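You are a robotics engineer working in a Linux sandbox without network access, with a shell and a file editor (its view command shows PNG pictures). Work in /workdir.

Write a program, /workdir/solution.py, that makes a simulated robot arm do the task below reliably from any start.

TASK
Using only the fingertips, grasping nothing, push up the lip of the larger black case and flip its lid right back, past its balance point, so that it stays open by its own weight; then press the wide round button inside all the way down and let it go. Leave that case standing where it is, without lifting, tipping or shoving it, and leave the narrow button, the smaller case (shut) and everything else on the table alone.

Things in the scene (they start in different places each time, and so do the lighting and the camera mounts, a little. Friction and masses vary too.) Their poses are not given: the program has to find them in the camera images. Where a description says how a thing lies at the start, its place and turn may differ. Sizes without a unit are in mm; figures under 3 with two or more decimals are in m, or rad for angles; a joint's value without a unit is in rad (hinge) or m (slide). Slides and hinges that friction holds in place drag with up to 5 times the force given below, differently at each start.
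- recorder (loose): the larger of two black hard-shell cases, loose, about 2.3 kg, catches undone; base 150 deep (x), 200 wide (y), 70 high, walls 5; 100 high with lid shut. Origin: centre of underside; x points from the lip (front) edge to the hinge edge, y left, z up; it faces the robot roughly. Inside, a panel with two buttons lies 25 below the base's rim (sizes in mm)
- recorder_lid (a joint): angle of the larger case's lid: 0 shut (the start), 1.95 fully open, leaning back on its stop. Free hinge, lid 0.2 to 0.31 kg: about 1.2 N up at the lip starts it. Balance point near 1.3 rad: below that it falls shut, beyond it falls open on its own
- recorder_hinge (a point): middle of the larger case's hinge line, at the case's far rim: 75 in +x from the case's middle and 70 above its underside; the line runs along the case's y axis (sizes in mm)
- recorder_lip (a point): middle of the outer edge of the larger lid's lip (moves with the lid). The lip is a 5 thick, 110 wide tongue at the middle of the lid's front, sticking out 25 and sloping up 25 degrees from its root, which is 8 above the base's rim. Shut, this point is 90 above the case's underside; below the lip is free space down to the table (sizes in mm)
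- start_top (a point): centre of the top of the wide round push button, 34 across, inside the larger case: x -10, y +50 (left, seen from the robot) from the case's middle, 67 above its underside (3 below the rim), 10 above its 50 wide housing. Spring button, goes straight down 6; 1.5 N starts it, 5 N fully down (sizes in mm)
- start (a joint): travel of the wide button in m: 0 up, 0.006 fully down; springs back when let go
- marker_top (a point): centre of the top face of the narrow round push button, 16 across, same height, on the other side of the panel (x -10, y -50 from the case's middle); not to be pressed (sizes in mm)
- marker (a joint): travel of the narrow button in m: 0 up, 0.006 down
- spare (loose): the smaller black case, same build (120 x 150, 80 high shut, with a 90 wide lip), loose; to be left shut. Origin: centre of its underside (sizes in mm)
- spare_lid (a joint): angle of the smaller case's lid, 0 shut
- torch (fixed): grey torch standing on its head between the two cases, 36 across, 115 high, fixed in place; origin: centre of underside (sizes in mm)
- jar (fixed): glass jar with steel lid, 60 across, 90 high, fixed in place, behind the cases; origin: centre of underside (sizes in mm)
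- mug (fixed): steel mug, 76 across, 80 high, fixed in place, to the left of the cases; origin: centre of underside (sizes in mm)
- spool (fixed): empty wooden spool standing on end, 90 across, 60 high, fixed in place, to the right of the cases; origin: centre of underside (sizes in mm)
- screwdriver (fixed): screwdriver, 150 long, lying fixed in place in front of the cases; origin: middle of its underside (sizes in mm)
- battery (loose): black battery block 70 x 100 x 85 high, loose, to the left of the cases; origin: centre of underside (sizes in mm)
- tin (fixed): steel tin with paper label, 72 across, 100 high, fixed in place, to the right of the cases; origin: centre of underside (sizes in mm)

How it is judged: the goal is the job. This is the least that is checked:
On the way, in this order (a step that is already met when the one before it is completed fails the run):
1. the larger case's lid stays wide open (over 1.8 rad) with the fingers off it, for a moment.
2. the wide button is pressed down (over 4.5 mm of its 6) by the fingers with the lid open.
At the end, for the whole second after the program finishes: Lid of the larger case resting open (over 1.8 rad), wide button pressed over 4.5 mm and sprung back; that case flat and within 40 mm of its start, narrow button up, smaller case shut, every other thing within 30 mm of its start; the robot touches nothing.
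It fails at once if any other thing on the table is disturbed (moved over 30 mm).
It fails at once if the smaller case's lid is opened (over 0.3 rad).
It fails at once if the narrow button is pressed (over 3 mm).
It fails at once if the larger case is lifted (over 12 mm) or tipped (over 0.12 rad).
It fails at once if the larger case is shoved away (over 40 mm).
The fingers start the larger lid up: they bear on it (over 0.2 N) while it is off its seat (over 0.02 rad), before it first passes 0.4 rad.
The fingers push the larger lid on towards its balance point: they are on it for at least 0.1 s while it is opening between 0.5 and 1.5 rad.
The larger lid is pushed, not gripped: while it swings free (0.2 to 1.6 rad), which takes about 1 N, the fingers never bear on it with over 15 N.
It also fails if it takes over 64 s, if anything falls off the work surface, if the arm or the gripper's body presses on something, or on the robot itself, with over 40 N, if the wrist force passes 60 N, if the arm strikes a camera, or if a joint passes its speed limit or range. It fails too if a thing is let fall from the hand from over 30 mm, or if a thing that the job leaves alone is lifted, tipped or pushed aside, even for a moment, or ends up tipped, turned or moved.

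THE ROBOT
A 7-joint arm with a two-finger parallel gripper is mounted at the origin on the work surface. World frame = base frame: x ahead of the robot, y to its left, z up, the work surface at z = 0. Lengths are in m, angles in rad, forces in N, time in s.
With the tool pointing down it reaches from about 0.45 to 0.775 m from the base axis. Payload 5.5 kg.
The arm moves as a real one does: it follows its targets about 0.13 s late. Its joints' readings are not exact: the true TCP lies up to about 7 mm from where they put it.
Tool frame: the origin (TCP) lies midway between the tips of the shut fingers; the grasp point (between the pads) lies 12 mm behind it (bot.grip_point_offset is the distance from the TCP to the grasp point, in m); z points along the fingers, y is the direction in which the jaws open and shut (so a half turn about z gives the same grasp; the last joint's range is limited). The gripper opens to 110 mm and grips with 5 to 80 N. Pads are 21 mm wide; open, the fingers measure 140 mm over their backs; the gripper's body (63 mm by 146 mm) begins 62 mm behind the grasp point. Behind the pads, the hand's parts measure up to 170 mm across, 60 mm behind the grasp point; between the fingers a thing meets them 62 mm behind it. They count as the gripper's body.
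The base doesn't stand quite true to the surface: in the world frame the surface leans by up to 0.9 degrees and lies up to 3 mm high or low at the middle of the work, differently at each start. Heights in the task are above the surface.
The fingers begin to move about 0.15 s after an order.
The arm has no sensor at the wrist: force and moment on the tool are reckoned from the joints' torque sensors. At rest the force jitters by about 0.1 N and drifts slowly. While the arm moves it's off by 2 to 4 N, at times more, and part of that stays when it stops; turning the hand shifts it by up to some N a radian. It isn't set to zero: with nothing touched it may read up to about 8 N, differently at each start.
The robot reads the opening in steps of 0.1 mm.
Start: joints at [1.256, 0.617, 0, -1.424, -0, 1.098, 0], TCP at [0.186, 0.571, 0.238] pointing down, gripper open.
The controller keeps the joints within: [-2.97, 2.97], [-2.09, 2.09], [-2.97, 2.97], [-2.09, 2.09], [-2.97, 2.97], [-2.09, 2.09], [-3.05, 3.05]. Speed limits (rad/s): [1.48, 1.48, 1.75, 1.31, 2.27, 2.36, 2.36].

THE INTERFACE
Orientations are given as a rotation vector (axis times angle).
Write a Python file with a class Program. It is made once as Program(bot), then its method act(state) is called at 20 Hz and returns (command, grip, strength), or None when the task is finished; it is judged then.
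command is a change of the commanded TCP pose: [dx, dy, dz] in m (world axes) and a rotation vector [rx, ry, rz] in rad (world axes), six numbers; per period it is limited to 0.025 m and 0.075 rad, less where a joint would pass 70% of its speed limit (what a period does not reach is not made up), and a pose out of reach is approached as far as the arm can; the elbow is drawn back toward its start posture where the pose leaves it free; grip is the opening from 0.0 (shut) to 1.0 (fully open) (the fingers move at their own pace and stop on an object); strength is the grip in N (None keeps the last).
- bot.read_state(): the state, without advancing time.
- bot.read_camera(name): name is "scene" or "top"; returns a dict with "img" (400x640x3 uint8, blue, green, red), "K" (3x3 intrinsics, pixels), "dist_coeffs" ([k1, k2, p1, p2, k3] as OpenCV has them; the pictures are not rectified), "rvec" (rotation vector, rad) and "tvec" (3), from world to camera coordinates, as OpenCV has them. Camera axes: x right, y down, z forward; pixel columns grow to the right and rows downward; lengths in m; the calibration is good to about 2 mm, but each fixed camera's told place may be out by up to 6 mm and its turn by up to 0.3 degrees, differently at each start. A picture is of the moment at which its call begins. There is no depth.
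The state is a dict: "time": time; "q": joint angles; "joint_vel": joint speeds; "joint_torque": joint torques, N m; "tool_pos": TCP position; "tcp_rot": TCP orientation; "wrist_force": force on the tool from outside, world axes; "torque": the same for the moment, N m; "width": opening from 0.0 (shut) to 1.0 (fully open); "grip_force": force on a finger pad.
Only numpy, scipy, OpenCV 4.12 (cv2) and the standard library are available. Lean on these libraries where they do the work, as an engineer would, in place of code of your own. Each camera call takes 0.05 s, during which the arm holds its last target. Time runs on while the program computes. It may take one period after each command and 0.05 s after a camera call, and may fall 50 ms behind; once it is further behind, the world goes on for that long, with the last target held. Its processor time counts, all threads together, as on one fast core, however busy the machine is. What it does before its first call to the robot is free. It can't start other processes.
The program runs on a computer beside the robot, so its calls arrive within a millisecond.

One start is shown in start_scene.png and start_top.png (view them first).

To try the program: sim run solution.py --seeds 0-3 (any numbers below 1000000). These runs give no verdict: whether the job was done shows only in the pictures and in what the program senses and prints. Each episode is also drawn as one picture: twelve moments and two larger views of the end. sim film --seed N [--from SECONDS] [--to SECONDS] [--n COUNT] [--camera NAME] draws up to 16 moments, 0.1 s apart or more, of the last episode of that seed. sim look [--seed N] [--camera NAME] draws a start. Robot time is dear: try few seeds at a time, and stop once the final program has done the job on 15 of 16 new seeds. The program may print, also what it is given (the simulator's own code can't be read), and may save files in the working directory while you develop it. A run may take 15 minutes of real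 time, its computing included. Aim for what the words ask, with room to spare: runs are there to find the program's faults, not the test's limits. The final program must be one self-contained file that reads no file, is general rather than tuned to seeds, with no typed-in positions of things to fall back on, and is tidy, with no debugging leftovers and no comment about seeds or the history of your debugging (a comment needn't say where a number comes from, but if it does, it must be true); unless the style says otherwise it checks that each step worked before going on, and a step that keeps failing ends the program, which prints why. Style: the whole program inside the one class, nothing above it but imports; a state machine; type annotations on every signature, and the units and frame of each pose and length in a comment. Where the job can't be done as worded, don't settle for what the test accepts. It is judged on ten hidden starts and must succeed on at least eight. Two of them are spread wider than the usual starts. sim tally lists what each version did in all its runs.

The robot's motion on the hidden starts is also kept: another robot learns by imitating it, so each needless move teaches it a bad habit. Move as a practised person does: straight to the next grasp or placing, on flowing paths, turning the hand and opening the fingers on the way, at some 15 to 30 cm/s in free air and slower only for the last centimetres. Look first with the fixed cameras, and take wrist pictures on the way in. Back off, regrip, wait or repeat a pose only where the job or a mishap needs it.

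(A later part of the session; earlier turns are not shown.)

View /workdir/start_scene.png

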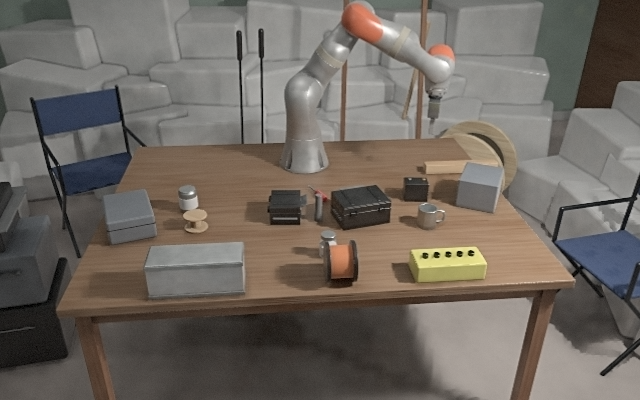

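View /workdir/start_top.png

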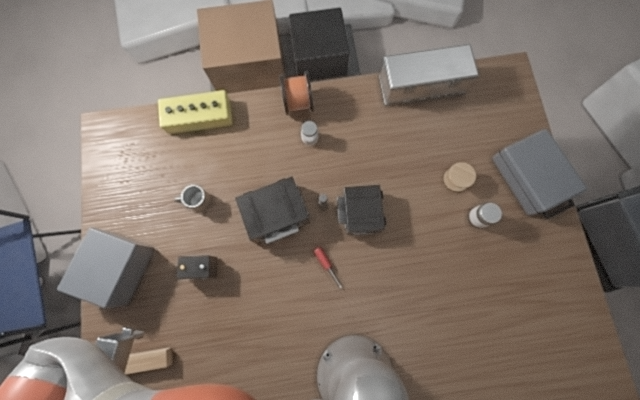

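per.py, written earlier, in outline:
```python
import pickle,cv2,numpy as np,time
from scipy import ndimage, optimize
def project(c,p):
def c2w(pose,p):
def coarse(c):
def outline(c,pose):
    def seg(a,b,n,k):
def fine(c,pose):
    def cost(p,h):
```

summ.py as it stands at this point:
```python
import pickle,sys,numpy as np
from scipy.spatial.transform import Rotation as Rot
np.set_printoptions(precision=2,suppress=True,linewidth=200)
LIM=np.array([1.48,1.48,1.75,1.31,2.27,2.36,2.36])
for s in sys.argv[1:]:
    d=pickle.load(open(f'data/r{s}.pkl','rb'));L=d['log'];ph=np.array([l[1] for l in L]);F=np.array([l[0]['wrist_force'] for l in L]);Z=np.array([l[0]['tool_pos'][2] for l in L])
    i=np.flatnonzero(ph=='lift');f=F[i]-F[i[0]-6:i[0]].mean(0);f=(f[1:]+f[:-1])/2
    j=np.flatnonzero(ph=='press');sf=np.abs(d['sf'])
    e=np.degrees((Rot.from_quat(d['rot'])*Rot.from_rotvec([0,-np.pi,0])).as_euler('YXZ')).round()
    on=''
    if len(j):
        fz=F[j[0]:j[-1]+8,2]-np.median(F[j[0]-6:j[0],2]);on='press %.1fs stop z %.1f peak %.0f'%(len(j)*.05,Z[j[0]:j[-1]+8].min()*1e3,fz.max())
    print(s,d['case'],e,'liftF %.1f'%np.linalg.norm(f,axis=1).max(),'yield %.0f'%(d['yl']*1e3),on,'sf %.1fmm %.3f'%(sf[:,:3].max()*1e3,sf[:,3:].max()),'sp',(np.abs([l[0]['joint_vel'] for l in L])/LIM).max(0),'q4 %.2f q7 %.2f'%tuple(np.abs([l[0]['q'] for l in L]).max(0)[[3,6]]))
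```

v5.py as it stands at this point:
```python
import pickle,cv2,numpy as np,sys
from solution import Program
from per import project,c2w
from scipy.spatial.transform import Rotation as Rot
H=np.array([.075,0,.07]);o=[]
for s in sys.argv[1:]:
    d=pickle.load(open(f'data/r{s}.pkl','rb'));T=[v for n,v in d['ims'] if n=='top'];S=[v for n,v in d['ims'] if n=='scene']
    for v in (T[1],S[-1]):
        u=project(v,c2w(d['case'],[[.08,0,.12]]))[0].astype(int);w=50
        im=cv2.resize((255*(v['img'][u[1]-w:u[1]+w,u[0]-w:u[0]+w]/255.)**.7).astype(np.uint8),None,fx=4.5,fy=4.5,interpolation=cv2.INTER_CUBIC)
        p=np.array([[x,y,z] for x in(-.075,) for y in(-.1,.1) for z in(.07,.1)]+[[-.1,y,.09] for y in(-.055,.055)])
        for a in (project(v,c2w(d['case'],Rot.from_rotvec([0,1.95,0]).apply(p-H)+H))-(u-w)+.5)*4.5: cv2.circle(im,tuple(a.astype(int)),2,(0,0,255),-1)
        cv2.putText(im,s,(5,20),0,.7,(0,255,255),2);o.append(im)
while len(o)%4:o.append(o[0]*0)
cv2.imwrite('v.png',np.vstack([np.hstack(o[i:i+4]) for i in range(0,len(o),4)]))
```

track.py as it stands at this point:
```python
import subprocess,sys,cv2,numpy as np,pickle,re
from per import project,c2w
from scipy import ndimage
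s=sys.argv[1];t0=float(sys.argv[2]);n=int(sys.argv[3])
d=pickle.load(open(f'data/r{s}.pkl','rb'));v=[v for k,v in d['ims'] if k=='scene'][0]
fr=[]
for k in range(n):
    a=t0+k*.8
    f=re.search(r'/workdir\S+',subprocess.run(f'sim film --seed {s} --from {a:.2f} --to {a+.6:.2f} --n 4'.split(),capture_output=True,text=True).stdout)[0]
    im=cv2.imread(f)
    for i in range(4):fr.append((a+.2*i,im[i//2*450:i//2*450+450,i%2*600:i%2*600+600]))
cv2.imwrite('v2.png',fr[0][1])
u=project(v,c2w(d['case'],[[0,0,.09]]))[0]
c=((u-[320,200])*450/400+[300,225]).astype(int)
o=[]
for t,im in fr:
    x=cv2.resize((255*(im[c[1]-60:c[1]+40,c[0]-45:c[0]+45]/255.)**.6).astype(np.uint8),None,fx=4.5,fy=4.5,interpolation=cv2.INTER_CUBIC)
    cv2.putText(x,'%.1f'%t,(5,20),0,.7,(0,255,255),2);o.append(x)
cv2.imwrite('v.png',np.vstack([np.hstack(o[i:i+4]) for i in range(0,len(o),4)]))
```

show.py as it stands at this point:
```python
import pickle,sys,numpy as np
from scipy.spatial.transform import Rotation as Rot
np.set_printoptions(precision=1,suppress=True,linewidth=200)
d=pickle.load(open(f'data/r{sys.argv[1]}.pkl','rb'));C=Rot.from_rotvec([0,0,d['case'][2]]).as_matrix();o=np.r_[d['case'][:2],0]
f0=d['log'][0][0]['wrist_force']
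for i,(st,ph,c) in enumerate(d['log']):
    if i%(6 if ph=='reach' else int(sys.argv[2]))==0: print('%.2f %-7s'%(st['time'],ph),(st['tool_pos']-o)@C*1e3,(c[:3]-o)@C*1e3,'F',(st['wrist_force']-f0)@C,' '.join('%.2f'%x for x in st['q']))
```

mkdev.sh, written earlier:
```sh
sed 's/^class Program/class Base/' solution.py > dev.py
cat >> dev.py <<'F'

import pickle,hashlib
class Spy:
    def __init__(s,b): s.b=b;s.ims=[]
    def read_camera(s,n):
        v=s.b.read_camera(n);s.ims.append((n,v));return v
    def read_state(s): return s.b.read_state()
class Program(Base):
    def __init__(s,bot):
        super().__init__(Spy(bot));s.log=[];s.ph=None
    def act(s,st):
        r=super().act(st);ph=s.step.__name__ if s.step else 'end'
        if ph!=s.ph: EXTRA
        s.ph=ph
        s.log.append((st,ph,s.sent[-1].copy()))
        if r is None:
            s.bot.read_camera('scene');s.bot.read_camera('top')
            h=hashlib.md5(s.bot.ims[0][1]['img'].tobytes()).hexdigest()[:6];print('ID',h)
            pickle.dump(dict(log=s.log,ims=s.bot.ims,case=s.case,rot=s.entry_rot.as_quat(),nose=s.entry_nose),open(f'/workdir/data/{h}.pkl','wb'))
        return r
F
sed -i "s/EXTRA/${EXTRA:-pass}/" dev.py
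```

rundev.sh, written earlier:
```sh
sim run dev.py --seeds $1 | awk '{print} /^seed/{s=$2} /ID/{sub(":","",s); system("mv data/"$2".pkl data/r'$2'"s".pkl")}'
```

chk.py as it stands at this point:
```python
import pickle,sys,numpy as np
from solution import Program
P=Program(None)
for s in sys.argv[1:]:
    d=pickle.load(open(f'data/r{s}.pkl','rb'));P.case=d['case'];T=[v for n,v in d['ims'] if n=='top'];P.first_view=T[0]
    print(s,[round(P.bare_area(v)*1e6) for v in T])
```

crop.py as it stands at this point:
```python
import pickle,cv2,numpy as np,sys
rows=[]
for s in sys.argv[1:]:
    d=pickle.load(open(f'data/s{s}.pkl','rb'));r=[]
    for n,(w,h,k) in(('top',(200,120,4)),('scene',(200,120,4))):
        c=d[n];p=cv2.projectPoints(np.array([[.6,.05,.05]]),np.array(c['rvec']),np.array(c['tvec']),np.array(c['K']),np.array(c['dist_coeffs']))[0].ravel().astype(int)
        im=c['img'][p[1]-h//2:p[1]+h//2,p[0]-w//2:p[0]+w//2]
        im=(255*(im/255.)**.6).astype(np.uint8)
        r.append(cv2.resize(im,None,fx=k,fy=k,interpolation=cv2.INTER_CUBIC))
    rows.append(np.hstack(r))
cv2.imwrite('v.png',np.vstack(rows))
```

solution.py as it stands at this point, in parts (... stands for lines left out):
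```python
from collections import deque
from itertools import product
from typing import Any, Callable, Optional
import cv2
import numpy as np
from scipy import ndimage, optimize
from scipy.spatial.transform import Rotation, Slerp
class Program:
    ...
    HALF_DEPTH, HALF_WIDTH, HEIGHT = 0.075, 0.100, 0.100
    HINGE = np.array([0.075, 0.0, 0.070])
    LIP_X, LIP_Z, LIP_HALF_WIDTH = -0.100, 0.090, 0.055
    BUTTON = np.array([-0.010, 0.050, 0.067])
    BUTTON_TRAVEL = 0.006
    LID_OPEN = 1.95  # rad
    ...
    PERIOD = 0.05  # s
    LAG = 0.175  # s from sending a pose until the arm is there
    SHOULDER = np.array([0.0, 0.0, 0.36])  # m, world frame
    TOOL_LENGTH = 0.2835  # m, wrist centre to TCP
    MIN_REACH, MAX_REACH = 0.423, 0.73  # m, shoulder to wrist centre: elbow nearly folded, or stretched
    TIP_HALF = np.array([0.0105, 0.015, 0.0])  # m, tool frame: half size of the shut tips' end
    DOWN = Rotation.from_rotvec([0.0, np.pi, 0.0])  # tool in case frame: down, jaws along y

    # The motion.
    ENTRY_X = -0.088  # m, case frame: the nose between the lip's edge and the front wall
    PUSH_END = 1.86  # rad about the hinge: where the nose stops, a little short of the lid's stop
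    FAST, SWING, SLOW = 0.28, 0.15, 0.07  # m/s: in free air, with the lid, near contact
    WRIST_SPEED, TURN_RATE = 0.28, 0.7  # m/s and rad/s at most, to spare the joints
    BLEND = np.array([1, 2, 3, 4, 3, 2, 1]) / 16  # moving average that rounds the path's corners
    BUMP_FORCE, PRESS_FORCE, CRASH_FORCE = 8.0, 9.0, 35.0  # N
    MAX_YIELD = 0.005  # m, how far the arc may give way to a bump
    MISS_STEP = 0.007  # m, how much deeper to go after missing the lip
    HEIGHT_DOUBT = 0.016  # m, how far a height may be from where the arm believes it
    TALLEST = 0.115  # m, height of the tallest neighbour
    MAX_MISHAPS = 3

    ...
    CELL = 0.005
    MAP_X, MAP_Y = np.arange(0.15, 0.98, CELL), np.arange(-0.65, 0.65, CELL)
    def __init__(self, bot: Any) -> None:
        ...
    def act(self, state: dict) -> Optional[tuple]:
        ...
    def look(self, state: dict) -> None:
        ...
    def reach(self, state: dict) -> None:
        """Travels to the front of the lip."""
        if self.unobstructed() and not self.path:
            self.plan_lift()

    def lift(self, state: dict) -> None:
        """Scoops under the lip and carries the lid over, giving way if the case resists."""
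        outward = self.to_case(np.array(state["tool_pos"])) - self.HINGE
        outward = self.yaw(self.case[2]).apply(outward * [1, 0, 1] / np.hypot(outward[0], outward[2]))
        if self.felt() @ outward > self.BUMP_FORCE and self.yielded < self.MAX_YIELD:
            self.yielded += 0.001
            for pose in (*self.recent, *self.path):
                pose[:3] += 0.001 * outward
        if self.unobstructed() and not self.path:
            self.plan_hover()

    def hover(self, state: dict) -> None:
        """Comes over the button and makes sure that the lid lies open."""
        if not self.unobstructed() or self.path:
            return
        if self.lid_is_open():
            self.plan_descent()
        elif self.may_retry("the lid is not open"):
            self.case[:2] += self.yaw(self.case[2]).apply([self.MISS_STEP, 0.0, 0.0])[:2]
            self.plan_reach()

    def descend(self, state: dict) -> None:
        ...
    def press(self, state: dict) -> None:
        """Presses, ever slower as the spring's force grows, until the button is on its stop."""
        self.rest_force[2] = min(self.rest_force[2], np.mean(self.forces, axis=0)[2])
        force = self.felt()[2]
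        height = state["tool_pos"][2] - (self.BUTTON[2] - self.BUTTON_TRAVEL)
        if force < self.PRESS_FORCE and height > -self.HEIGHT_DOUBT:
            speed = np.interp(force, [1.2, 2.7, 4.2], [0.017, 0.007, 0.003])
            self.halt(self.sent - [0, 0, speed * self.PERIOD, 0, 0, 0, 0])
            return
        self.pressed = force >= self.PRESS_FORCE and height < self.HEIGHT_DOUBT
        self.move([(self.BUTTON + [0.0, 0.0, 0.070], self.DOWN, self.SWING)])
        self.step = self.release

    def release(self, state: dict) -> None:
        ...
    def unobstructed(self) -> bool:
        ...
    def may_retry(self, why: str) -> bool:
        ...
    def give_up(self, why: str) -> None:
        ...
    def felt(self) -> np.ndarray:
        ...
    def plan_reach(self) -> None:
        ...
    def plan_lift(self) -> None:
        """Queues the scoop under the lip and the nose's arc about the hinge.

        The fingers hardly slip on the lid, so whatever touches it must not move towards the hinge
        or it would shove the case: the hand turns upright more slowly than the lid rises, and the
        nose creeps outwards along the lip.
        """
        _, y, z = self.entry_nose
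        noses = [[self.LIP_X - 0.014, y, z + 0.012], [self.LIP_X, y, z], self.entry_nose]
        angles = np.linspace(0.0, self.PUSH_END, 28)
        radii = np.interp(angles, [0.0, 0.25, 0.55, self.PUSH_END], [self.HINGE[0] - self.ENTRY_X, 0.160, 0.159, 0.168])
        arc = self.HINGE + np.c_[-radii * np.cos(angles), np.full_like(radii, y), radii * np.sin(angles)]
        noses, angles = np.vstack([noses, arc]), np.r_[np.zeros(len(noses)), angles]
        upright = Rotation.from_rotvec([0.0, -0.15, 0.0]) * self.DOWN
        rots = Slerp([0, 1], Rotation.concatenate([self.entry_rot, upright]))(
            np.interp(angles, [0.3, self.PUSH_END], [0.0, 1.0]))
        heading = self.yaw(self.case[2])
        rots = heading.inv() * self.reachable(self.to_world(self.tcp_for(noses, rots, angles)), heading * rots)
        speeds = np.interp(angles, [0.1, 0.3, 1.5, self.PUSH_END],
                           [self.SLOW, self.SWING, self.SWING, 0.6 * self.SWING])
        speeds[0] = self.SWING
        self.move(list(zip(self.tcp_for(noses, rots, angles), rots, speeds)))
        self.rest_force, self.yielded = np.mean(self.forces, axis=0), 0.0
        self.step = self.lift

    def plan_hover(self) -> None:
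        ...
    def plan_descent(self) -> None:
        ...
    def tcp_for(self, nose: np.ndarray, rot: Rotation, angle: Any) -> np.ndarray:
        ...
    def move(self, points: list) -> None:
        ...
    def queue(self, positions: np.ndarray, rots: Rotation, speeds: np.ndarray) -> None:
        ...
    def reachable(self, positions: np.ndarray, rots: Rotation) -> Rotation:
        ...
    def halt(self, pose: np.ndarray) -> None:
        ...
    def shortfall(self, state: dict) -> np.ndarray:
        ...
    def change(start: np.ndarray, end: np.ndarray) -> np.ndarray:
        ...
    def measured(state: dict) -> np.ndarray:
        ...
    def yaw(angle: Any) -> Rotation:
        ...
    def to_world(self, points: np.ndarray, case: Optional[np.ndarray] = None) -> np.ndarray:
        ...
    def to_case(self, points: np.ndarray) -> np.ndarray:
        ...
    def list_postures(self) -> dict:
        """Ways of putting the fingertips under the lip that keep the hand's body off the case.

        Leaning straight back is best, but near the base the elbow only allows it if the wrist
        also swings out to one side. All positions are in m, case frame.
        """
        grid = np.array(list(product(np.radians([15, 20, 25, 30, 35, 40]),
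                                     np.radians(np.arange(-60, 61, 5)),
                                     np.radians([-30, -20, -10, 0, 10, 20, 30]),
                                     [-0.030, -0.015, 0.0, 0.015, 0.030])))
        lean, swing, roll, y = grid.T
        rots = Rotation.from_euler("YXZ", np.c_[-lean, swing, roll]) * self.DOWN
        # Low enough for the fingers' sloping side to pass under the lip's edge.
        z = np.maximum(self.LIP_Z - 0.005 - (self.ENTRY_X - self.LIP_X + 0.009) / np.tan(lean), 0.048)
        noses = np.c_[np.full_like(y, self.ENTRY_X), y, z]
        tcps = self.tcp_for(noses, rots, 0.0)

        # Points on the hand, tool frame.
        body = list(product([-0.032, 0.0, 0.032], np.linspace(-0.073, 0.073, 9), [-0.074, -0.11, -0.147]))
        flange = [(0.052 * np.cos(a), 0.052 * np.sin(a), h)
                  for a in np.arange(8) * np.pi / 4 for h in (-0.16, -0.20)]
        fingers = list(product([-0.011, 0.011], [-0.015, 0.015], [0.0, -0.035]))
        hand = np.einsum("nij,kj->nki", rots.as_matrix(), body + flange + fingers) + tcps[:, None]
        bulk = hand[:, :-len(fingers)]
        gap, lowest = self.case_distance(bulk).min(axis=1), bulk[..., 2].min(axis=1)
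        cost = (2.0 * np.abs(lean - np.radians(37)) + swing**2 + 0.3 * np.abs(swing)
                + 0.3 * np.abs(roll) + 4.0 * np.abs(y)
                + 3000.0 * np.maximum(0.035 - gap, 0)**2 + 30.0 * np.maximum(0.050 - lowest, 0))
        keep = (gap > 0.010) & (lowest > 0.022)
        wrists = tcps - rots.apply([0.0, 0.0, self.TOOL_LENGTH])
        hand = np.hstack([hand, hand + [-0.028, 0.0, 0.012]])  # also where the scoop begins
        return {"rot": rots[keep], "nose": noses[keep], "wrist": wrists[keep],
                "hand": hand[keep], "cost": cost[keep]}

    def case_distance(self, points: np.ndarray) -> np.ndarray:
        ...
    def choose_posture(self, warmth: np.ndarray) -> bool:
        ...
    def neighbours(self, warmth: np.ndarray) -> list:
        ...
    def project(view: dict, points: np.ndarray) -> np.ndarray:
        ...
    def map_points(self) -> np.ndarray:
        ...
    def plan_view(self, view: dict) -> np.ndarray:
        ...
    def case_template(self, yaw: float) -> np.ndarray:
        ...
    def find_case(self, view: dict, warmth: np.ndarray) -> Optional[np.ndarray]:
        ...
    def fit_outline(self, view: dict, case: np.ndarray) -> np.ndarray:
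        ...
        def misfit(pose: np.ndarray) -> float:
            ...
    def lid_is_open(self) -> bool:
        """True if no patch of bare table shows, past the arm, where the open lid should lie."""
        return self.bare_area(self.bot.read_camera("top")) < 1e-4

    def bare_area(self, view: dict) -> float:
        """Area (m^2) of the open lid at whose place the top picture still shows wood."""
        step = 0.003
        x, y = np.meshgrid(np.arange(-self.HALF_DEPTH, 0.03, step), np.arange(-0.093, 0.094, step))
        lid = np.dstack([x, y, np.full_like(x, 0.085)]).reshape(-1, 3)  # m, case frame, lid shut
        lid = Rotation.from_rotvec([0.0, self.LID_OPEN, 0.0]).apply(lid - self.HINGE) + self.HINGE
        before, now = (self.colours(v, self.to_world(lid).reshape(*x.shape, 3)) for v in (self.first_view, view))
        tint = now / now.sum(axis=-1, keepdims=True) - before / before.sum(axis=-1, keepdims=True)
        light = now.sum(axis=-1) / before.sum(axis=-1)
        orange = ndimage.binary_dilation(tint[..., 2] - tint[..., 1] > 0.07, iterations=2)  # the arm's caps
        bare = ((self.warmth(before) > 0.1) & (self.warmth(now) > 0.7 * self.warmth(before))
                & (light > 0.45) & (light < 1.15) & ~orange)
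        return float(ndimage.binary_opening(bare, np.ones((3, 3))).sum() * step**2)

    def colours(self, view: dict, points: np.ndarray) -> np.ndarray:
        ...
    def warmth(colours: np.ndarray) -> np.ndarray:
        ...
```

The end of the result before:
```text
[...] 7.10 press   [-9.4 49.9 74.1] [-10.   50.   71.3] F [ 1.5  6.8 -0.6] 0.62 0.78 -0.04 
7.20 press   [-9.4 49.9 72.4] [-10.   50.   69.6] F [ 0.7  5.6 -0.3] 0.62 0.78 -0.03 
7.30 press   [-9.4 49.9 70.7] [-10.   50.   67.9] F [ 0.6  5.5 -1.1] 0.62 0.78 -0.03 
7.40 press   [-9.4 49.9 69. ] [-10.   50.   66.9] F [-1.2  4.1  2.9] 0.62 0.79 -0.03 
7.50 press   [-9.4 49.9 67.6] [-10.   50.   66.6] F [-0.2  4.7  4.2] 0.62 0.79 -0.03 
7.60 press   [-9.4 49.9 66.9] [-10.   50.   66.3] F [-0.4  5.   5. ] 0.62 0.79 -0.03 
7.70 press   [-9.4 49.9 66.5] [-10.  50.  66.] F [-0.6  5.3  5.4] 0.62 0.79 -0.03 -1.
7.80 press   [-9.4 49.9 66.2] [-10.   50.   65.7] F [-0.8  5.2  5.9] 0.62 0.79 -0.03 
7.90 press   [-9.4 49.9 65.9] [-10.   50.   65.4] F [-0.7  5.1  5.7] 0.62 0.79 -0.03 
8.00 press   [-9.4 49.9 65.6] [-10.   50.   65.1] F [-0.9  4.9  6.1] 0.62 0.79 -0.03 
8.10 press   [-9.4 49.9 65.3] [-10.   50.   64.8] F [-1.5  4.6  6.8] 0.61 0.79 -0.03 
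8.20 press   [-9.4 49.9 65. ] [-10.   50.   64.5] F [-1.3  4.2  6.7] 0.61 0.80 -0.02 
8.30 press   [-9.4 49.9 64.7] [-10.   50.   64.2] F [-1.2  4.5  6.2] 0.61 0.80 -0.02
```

```bash
cd /workdir; sed -i 's/np.arange(-self.HALF_DEPTH, 0.03, step)/np.arange(-self.HALF_DEPTH, 0.0, step)/; s/"top")) < 1e-4/"top")) < 3e-4/; s/= 8.0, 9.0, 35.0/= 8.0, 11.5, 35.0/' solution.py; python3 chk.py 4 14
cat > shove.py <<'E'
import pickle,cv2,numpy as np,sys
from per import project,c2w
from scipy import ndimage
def edge(v,case,y0,y1):
    g=np.log(v['img'][...,2].astype(float)+5);xs=np.arange(-.05,.05,.0005)
    P=np.array([[[.075+x,y,0] for y in np.linspace(y0,y1,25)] for x in xs]);u=project(v,c2w(case,P.reshape(-1,3)))
    p=ndimage.gaussian_filter1d(ndimage.map_coordinates(g,u.T[::-1],order=1).reshape(len(xs),-1).mean(1),6,order=1);return xs[p.argmax()]*1e3
for s in sys.argv[1:]:
    d=pickle.load(open(f'data/r{s}.pkl','rb'));a=pickle.load(open(f'data/s{s}.pkl','rb'))['scene'];b=[v for n,v in d['ims'] if n=='scene'][-1]
    print(s,'slide mm',[round(edge(b,d['case'],*y)-edge(a,d['case'],*y),1) for y in((-.08,-.03),(-.03,.03),(.03,.08))])
E
python3 shove.py 2 3 4 7 8 14
OFF=-0.009 bash mkdev.sh; bash rundev.sh 5; OFF=0.009 bash mkdev.sh; bash rundev.sh 13; OFF=-0.022 bash mkdev.sh; bash rundev.sh 10; python3 summ.py 5 13 10; python3 shove.py 5 13 10; python3 chk.py 5 13 10; python3 v5.py 5 13 10
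```

View /workdir/v.png

```text
4 [13608, 3528, 4113]
14 [14175, 126, 0, 0, 0, 81]
2 slide mm [np.float64(4.5), np.float64(4.5), np.float64(4.5)]
3 slide mm [np.float64(6.5), np.float64(5.0), np.float64(5.0)]
4 slide mm [np.float64(23.5), np.float64(50.5), np.float64(13.5)]
7 slide mm [np.float64(0.5), np.float64(1.0), np.float64(4.0)]
8 slide mm [np.float64(2.5), np.float64(1.5), np.float64(1.5)]
14 slide mm [np.float64(4.0), np.float64(5.5), np.float64(7.0)]
seed 5: ran (19.2 s)
  peaks (forces smoothed over 0.04 s; joint_speed as a share of its limit): {'wrist_N': 14.4, 'joint_speed': 0.7}
  printed:
    Trying again: the lid is not open.
    Done: the lid is open and the button has been pressed.
    ID 62322f
seed 5 drawn, picture: /workdir/pics/film_27_5.png
1 run
seed 13: ran (12.75 s)
  peaks (forces smoothed over 0.04 s; joint_speed as a share of its limit): {'wrist_N': 17.41, 'joint_speed': 0.46}
  printed:
    Done: the lid is open and the button has been pressed.
    ID 74d31c
seed 13 drawn, picture: /workdir/pics/film_28_13.png
1 run
seed 10: ran (16.67 s, 0.07 s of it while the program computed)
  peaks (forces smoothed over 0.04 s; joint_speed as a share of its limit): {'wrist_N': 15.68, 'joint_speed': 0.7}
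  printed:
    Trying again: the lid is not open.
    Done: the lid is open and the button has been pressed.
    ID eb13df
seed 10 drawn, picture: /workdir/pics/film_29_10.png
1 run
5 [ 0.56 -0.22 -0.1 ] [-35.  15. -10.] liftF 5.6 yield 0 press 2.4s stop z 61.1 peak 17 sf 1.7mm 0.009 sp [0.7  0.37 0.41 0.53 0.41 0.26 0.53] q4 2.06 q7 2.08
13 [ 0.53 -0.1   0.15] [-35.  25. -20.] liftF 6.6 yield 0 press 1.6s stop z 64.1 peak 19 sf 1.4mm 0.000 sp [0.41 0.29 0.13 0.45 0.3  0.15 0.38] q4 2.06 q7 1.84
10 [ 0.57  0.16 -0.2 ] [-35. -10.  10.] liftF 7.5 yield 0 press 1.8s stop z 67.1 peak 17 sf 1.2mm 0.001 sp [0.7  0.38 0.41 0.47 0.32 0.21 0.43] q4 2.06 q7 1.50
5 slide mm [np.float64(0.0), np.float64(-0.5), np.float64(0.5)]
13 slide mm [np.float64(2.0), np.float64(1.0), np.float64(1.5)]
10 slide mm [np.float64(5.5), np.float64(3.5), np.float64(1.0)]
5 [14175, 3771, 0, 0]
13 [14175, 108, 558]
10 [14175, 9612, 0, 0]
```

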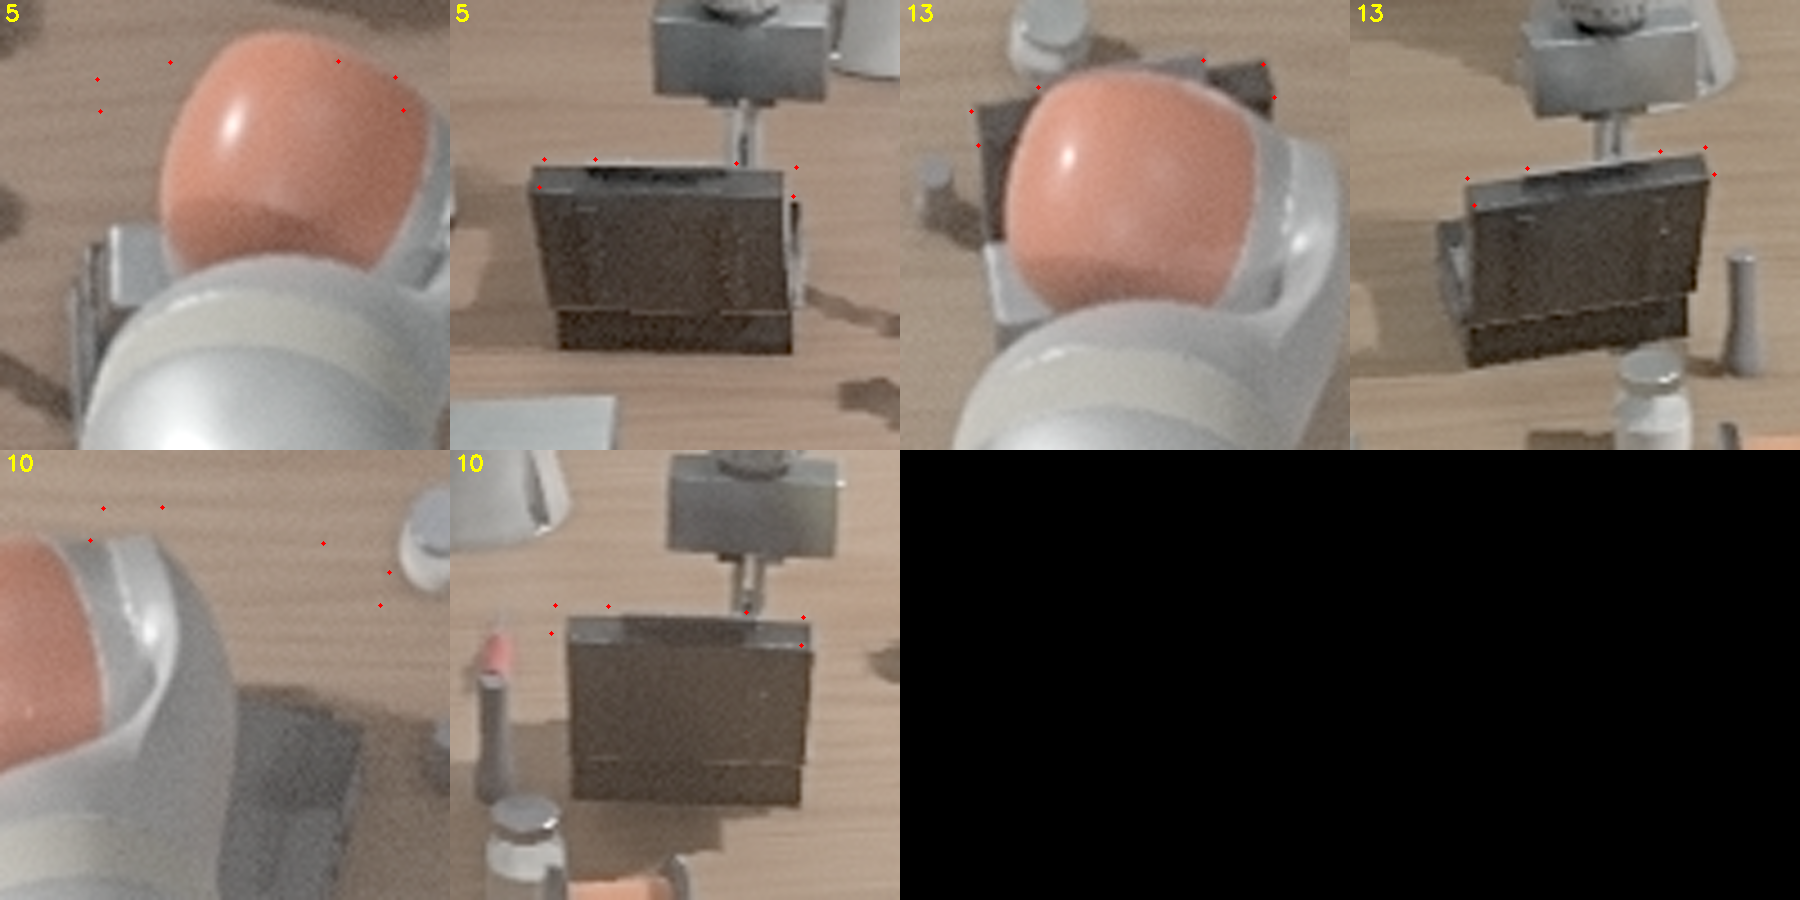

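```bash
cd /workdir; python3 - <<'E'
import pickle,numpy as np,cv2
from solution import Program
from scipy import ndimage
P=Program(None);o=[]
oc=P.colours;cap=[]
P.colours=lambda v,p:(cap.append(oc(v,p)),cap[-1])[1]
ob=ndimage.binary_opening
for s,k in((13,1),(13,2),(14,1),(5,1),(3,1),(7,1)):
    d=pickle.load(open(f'data/r{s}.pkl','rb'));P.case=d['case'];T=[v for n,v in d['ims'] if n=='top'];P.first_view=T[0]
    m=[];ndimage.binary_opening=lambda a,b:(m.append(ob(a,b)),m[-1])[1]
    P.bare_area(T[k]);b,n=cap[-2:];t=n/n.sum(-1,keepdims=True)-b/b.sum(-1,keepdims=True)
    if m[0].any():print(s,k,b[m[0]].mean(0),n[m[0]].mean(0),(t[...,2]-t[...,1])[m[0]].mean())
    x=n.clip(0,255).astype(np.uint8);y=x.copy();y[m[0]]=(0,255,0);o.append(cv2.resize(np.hstack([x,y]),None,fx=5,fy=5,interpolation=0))
cv2.imwrite('v.png',np.hstack(o))
for s in(7,14,5,10):
    d=pickle.load(open(f'data/r{s}.pkl','rb'));print(s,[(round(l[0]['time'],1),l[1]) for l in d['log'][::3] if abs(l[0]['joint_vel'][0])>.98])
E
python3 track.py 5 4.9 2 && cp v.png v2.png; python3 show.py 5 3 | grep -A14 -m1 press | cut -c1-80
```

View /workdir/v2.png

```text
13 1 [ 98.538414 118.586754 139.56787 ] [ 80.69865  87.25366 106.35758] 0.010282996
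13 2 [ 91.456924 109.75228  129.44269 ] [ 74.7755    82.792244 106.98911 ] 0.031284984
14 1 [100.81425 119.71303 144.15897] [ 84.65206  91.93073 121.80595] 0.032497123
5 1 [104.90706 121.9501  145.5507 ] [ 92.7574   108.321976 132.14888 ] 0.007951899
7 [(9.0, 'reach'), (9.2, 'reach'), (9.3, 'reach'), (9.4, 'lift'), (14.6, 'reach'), (14.8, 'reach'), (14.9, 'lift'), (20.1, 'reach'), (20.2, 'reach'), (20.4, 'lift')]
14 [(9.1, 'reach'), (9.2, 'reach'), (9.4, 'lift'), (14.4, 'reach'), (14.6, 'reach'), (14.7, 'lift'), (19.7, 'reach'), (19.9, 'reach'), (20.0, 'lift')]
5 [(9.2, 'reach'), (9.4, 'reach'), (9.6, 'reach')]
10 [(7.5, 'reach'), (7.7, 'reach')]
14.70 press   [-11.3  50.5  80.3] [-12.   50.   75.6] F [ 4.3 -2.7  0. ] -0.27 0
14.85 press   [-11.3  50.5  76.3] [-12.   50.   73.5] F [ 3.4 -1.8  2.8] -0.28 0
15.00 press   [-11.3  50.5  74.1] [-12.   50.   72.5] F [ 3.  -2.6  3. ] -0.28 0
15.15 press   [-11.2  50.5  72.9] [-12.   50.   71.5] F [ 2.9 -2.2  2.4] -0.28 0
15.30 press   [-11.2  50.5  71.9] [-12.   50.   70.5] F [ 2.4 -1.8  2.3] -0.28 0
15.45 press   [-11.2  50.5  70.8] [-12.   50.   68.5] F [ 3.1 -1.7  1.5] -0.28 0
15.60 press   [-11.2  50.5  69. ] [-12.   50.   66.4] F [ 3.6 -1.2  0.9] -0.28 0
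15.75 press   [-11.2  50.5  66.9] [-12.   50.   64.3] F [ 2.9 -1.9  3.1] -0.28 0
15.90 press   [-11.2  50.5  64.9] [-12.   50.   63.5] F [ 2.6 -0.6  3.8] -0.28 0
16.05 press   [-11.2  50.5  63.9] [-12.  50.  63.] F [ 2.5 -0.8  4.4] -0.28 0.84
16.20 press   [-11.2  50.5  63.4] [-12.   50.   62.6] F [ 2.6 -0.9  4.5] -0.28 0
16.35 press   [-11.2  50.5  63. ] [-12.   50.   62.1] F [ 3.  -1.3  4.6] -0.29 0
16.50 press   [-11.2  50.5  62.5] [-12.   50.   61.7] F [ 3.7 -1.5  4.9] -0.29 0
16.65 press   [-11.2  50.5  62.1] [-12.   50.   61.2] F [ 3.6 -0.4  5.6] -0.29 0
16.80 press   [-11.2  50.6  61.6] [-12.   50.   60.8] F [ 3.2 -1.2  6.3] -0.29 0
```

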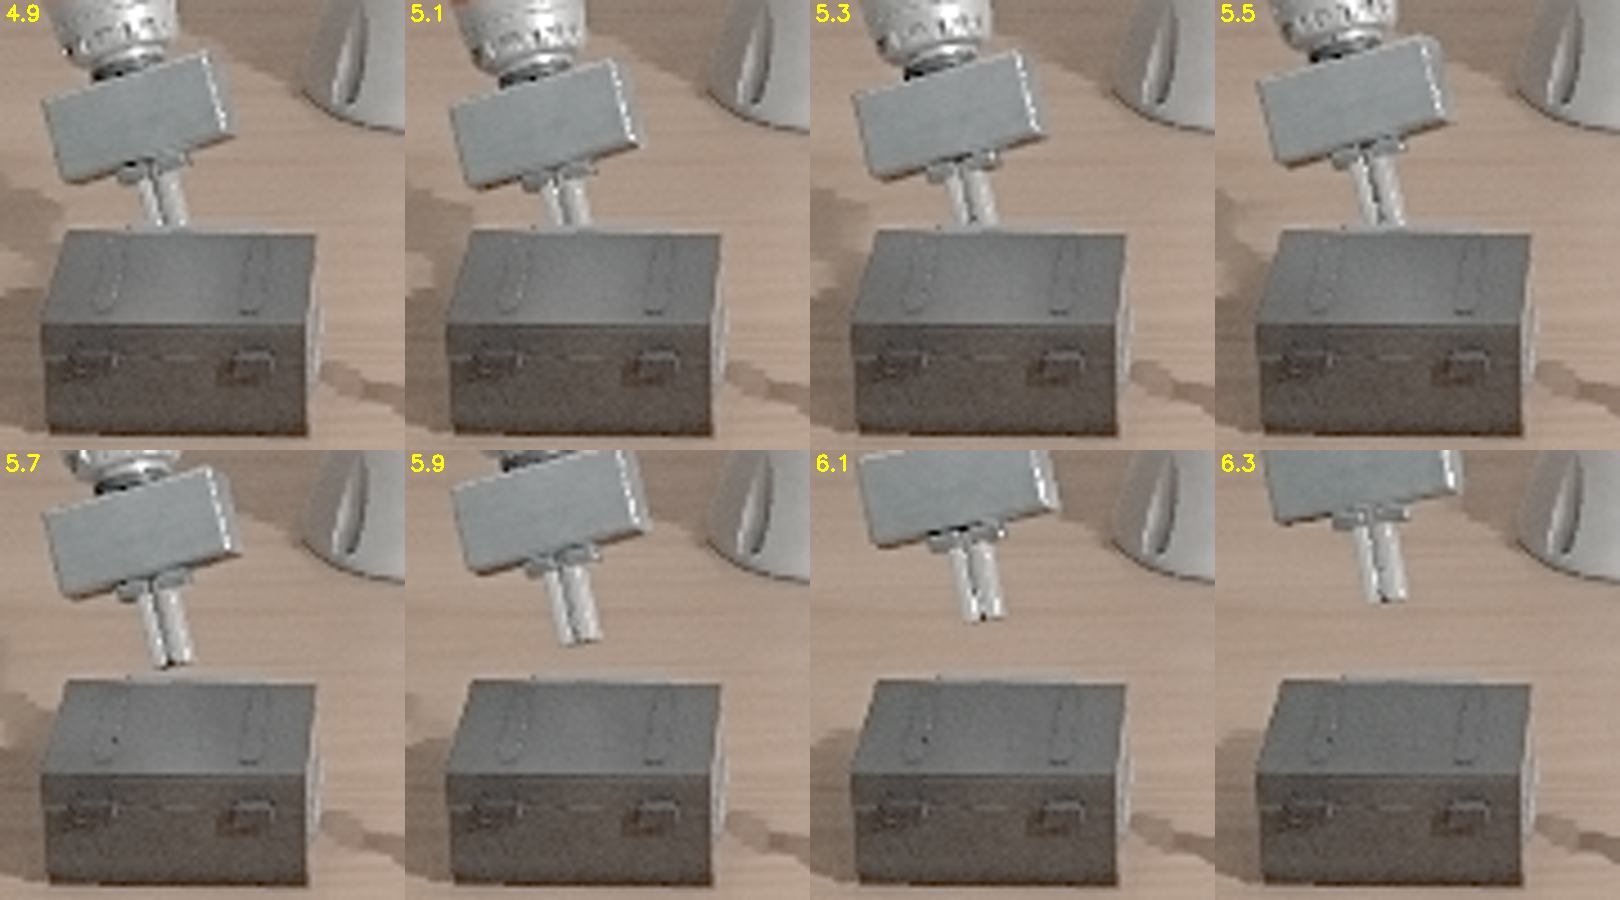

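```bash
cd /workdir; python3 - <<'E'
s=open('solution.py').read()
s=s.replace("ENTRY_X = -0.088","ENTRY_X = -0.085").replace("0.160, 0.159, 0.168]","0.159, 0.159, 0.168]")
s=s.replace("self.LIP_X + 0.009) / np.tan","self.LIP_X + 0.006) / np.tan")
s=s.replace("[0.017, 0.007, 0.003]","[0.017, 0.008, 0.0037]")
s=s.replace('''        if self.unobstructed() and not self.path:
            self.step = self.press''','''        if self.unobstructed() and not self.path:
            self.rest_force = np.mean(self.forces, axis=0)
            self.step = self.press''')
s=s.replace('''        if self.unobstructed() and not self.path:
            self.plan_lift()''','''        if not self.unobstructed() or self.path:
            return
        if state["width"] < 0.05:
            self.plan_lift()
        else:
            self.give_up("the fingers have not shut")''')
a=s.index("        tint = now");b=s.index("        return float(ndimage.binary_opening(bare")
s=s[:a]+'''        light = now.sum(axis=-1) / before.sum(axis=-1)
        hue_before, hue = ((c[..., 1] - c[..., 0]) / np.maximum(c[..., 2] - c[..., 0], 1) for c in (before, now))
        bare = ((self.warmth(before) > 0.1) & (self.warmth(now) > 0.7 * self.warmth(before))
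                & (light > 0.45) & (light < 1.15) & (hue > hue_before - 0.1))  # the arm's caps are redder
'''+s[b:]
open('solution.py','w').write(s)
E
python3 chk.py 2 3 4 5 7 8 10 13 14
python3 - <<'E'
import pickle,numpy as np,cv2
from solution import Program
P=Program(None)
for s in range(16):
    d=pickle.load(open(f'data/s{s}.pkl','rb'));w=P.plan_view(d['top']);o=[]
    for ww in(np.minimum(w,1),np.clip((w-.35)/.4,0,1)):
        S=np.array([cv2.filter2D(ww.astype(np.float32),-1,t) for t in P.templates.values()]);k,i,j=np.unravel_index(S.argmax(),S.shape);b=S.max()
        far=np.abs(np.arange(len(S))-k)>5;yw=S[far].max()
        S[:,max(i-16,0):i+16,max(j-16,0):j+16]=0;_,i2,j2=np.unravel_index(S.argmax(),S.shape)
        o.append('%.2f yaw-alt %.2f other %.2f at (%.2f %.2f)'%(b,yw,S.max(),P.MAP_X[i2],P.MAP_Y[j2]))
    print(s,*o,sep=' | ')
E
```

```text
2 [14175, 0, 0]
3 [14175, 0, 0]
4 [13608, 3528, 4113]
5 [14175, 3546, 0, 0]
7 [14175, 0, 0, 0, 0, 0]
8 [14175, 0, 0]
10 [14175, 9612, 0, 0]
13 [14175, 0, 0]
14 [14175, 0, 0, 0, 0, 0]
0 | 0.73 yaw-alt 0.57 other 0.53 at (0.55 -0.64) | 0.78 yaw-alt 0.59 other 0.53 at (0.56 -0.64)
1 | 0.73 yaw-alt 0.56 other 0.55 at (0.55 -0.65) | 0.83 yaw-alt 0.62 other 0.58 at (0.98 -0.47)
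2 | 0.74 yaw-alt 0.58 other 0.56 at (0.56 -0.64) | 0.80 yaw-alt 0.60 other 0.53 at (0.56 -0.64)
3 | 0.79 yaw-alt 0.60 other 0.45 at (0.56 -0.64) | 0.84 yaw-alt 0.62 other 0.49 at (0.98 -0.49)
4 | 0.76 yaw-alt 0.59 other 0.53 at (0.98 -0.49) | 0.87 yaw-alt 0.62 other 0.59 at (0.98 -0.49)
5 | 0.82 yaw-alt 0.61 other 0.60 at (0.98 -0.48) | 0.85 yaw-alt 0.60 other 0.60 at (0.98 -0.48)
6 | 0.58 yaw-alt 0.45 other 0.44 at (0.55 -0.64) | 0.84 yaw-alt 0.61 other 0.48 at (0.98 -0.49)
7 | 0.81 yaw-alt 0.60 other 0.53 at (0.55 -0.64) | 0.87 yaw-alt 0.61 other 0.53 at (0.55 -0.64)
8 | 0.76 yaw-alt 0.57 other 0.49 at (0.55 -0.64) | 0.83 yaw-alt 0.60 other 0.55 at (0.98 -0.49)
9 | 0.71 yaw-alt 0.55 other 0.50 at (0.56 -0.64) | 0.86 yaw-alt 0.60 other 0.52 at (0.56 -0.64)
10 | 0.65 yaw-alt 0.53 other 0.55 at (0.98 -0.48) | 0.88 yaw-alt 0.61 other 0.60 at (0.98 -0.48)
11 | 0.72 yaw-alt 0.54 other 0.52 at (0.55 -0.64) | 0.88 yaw-alt 0.61 other 0.58 at (0.98 -0.48)
12 | 0.78 yaw-alt 0.60 other 0.50 at (0.55 -0.64) | 0.84 yaw-alt 0.61 other 0.53 at (0.55 -0.64)
13 | 0.66 yaw-alt 0.53 other 0.53 at (0.56 -0.64) | 0.84 yaw-alt 0.61 other 0.52 at (0.56 -0.64)
14 | 0.75 yaw-alt 0.58 other 0.54 at (0.55 -0.64) | 0.76 yaw-alt 0.57 other 0.52 at (0.55 -0.64)
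15 | 0.65 yaw-alt 0.52 other 0.52 at (0.55 -0.64) | 0.87 yaw-alt 0.61 other 0.57 at (0.98 -0.48)
```

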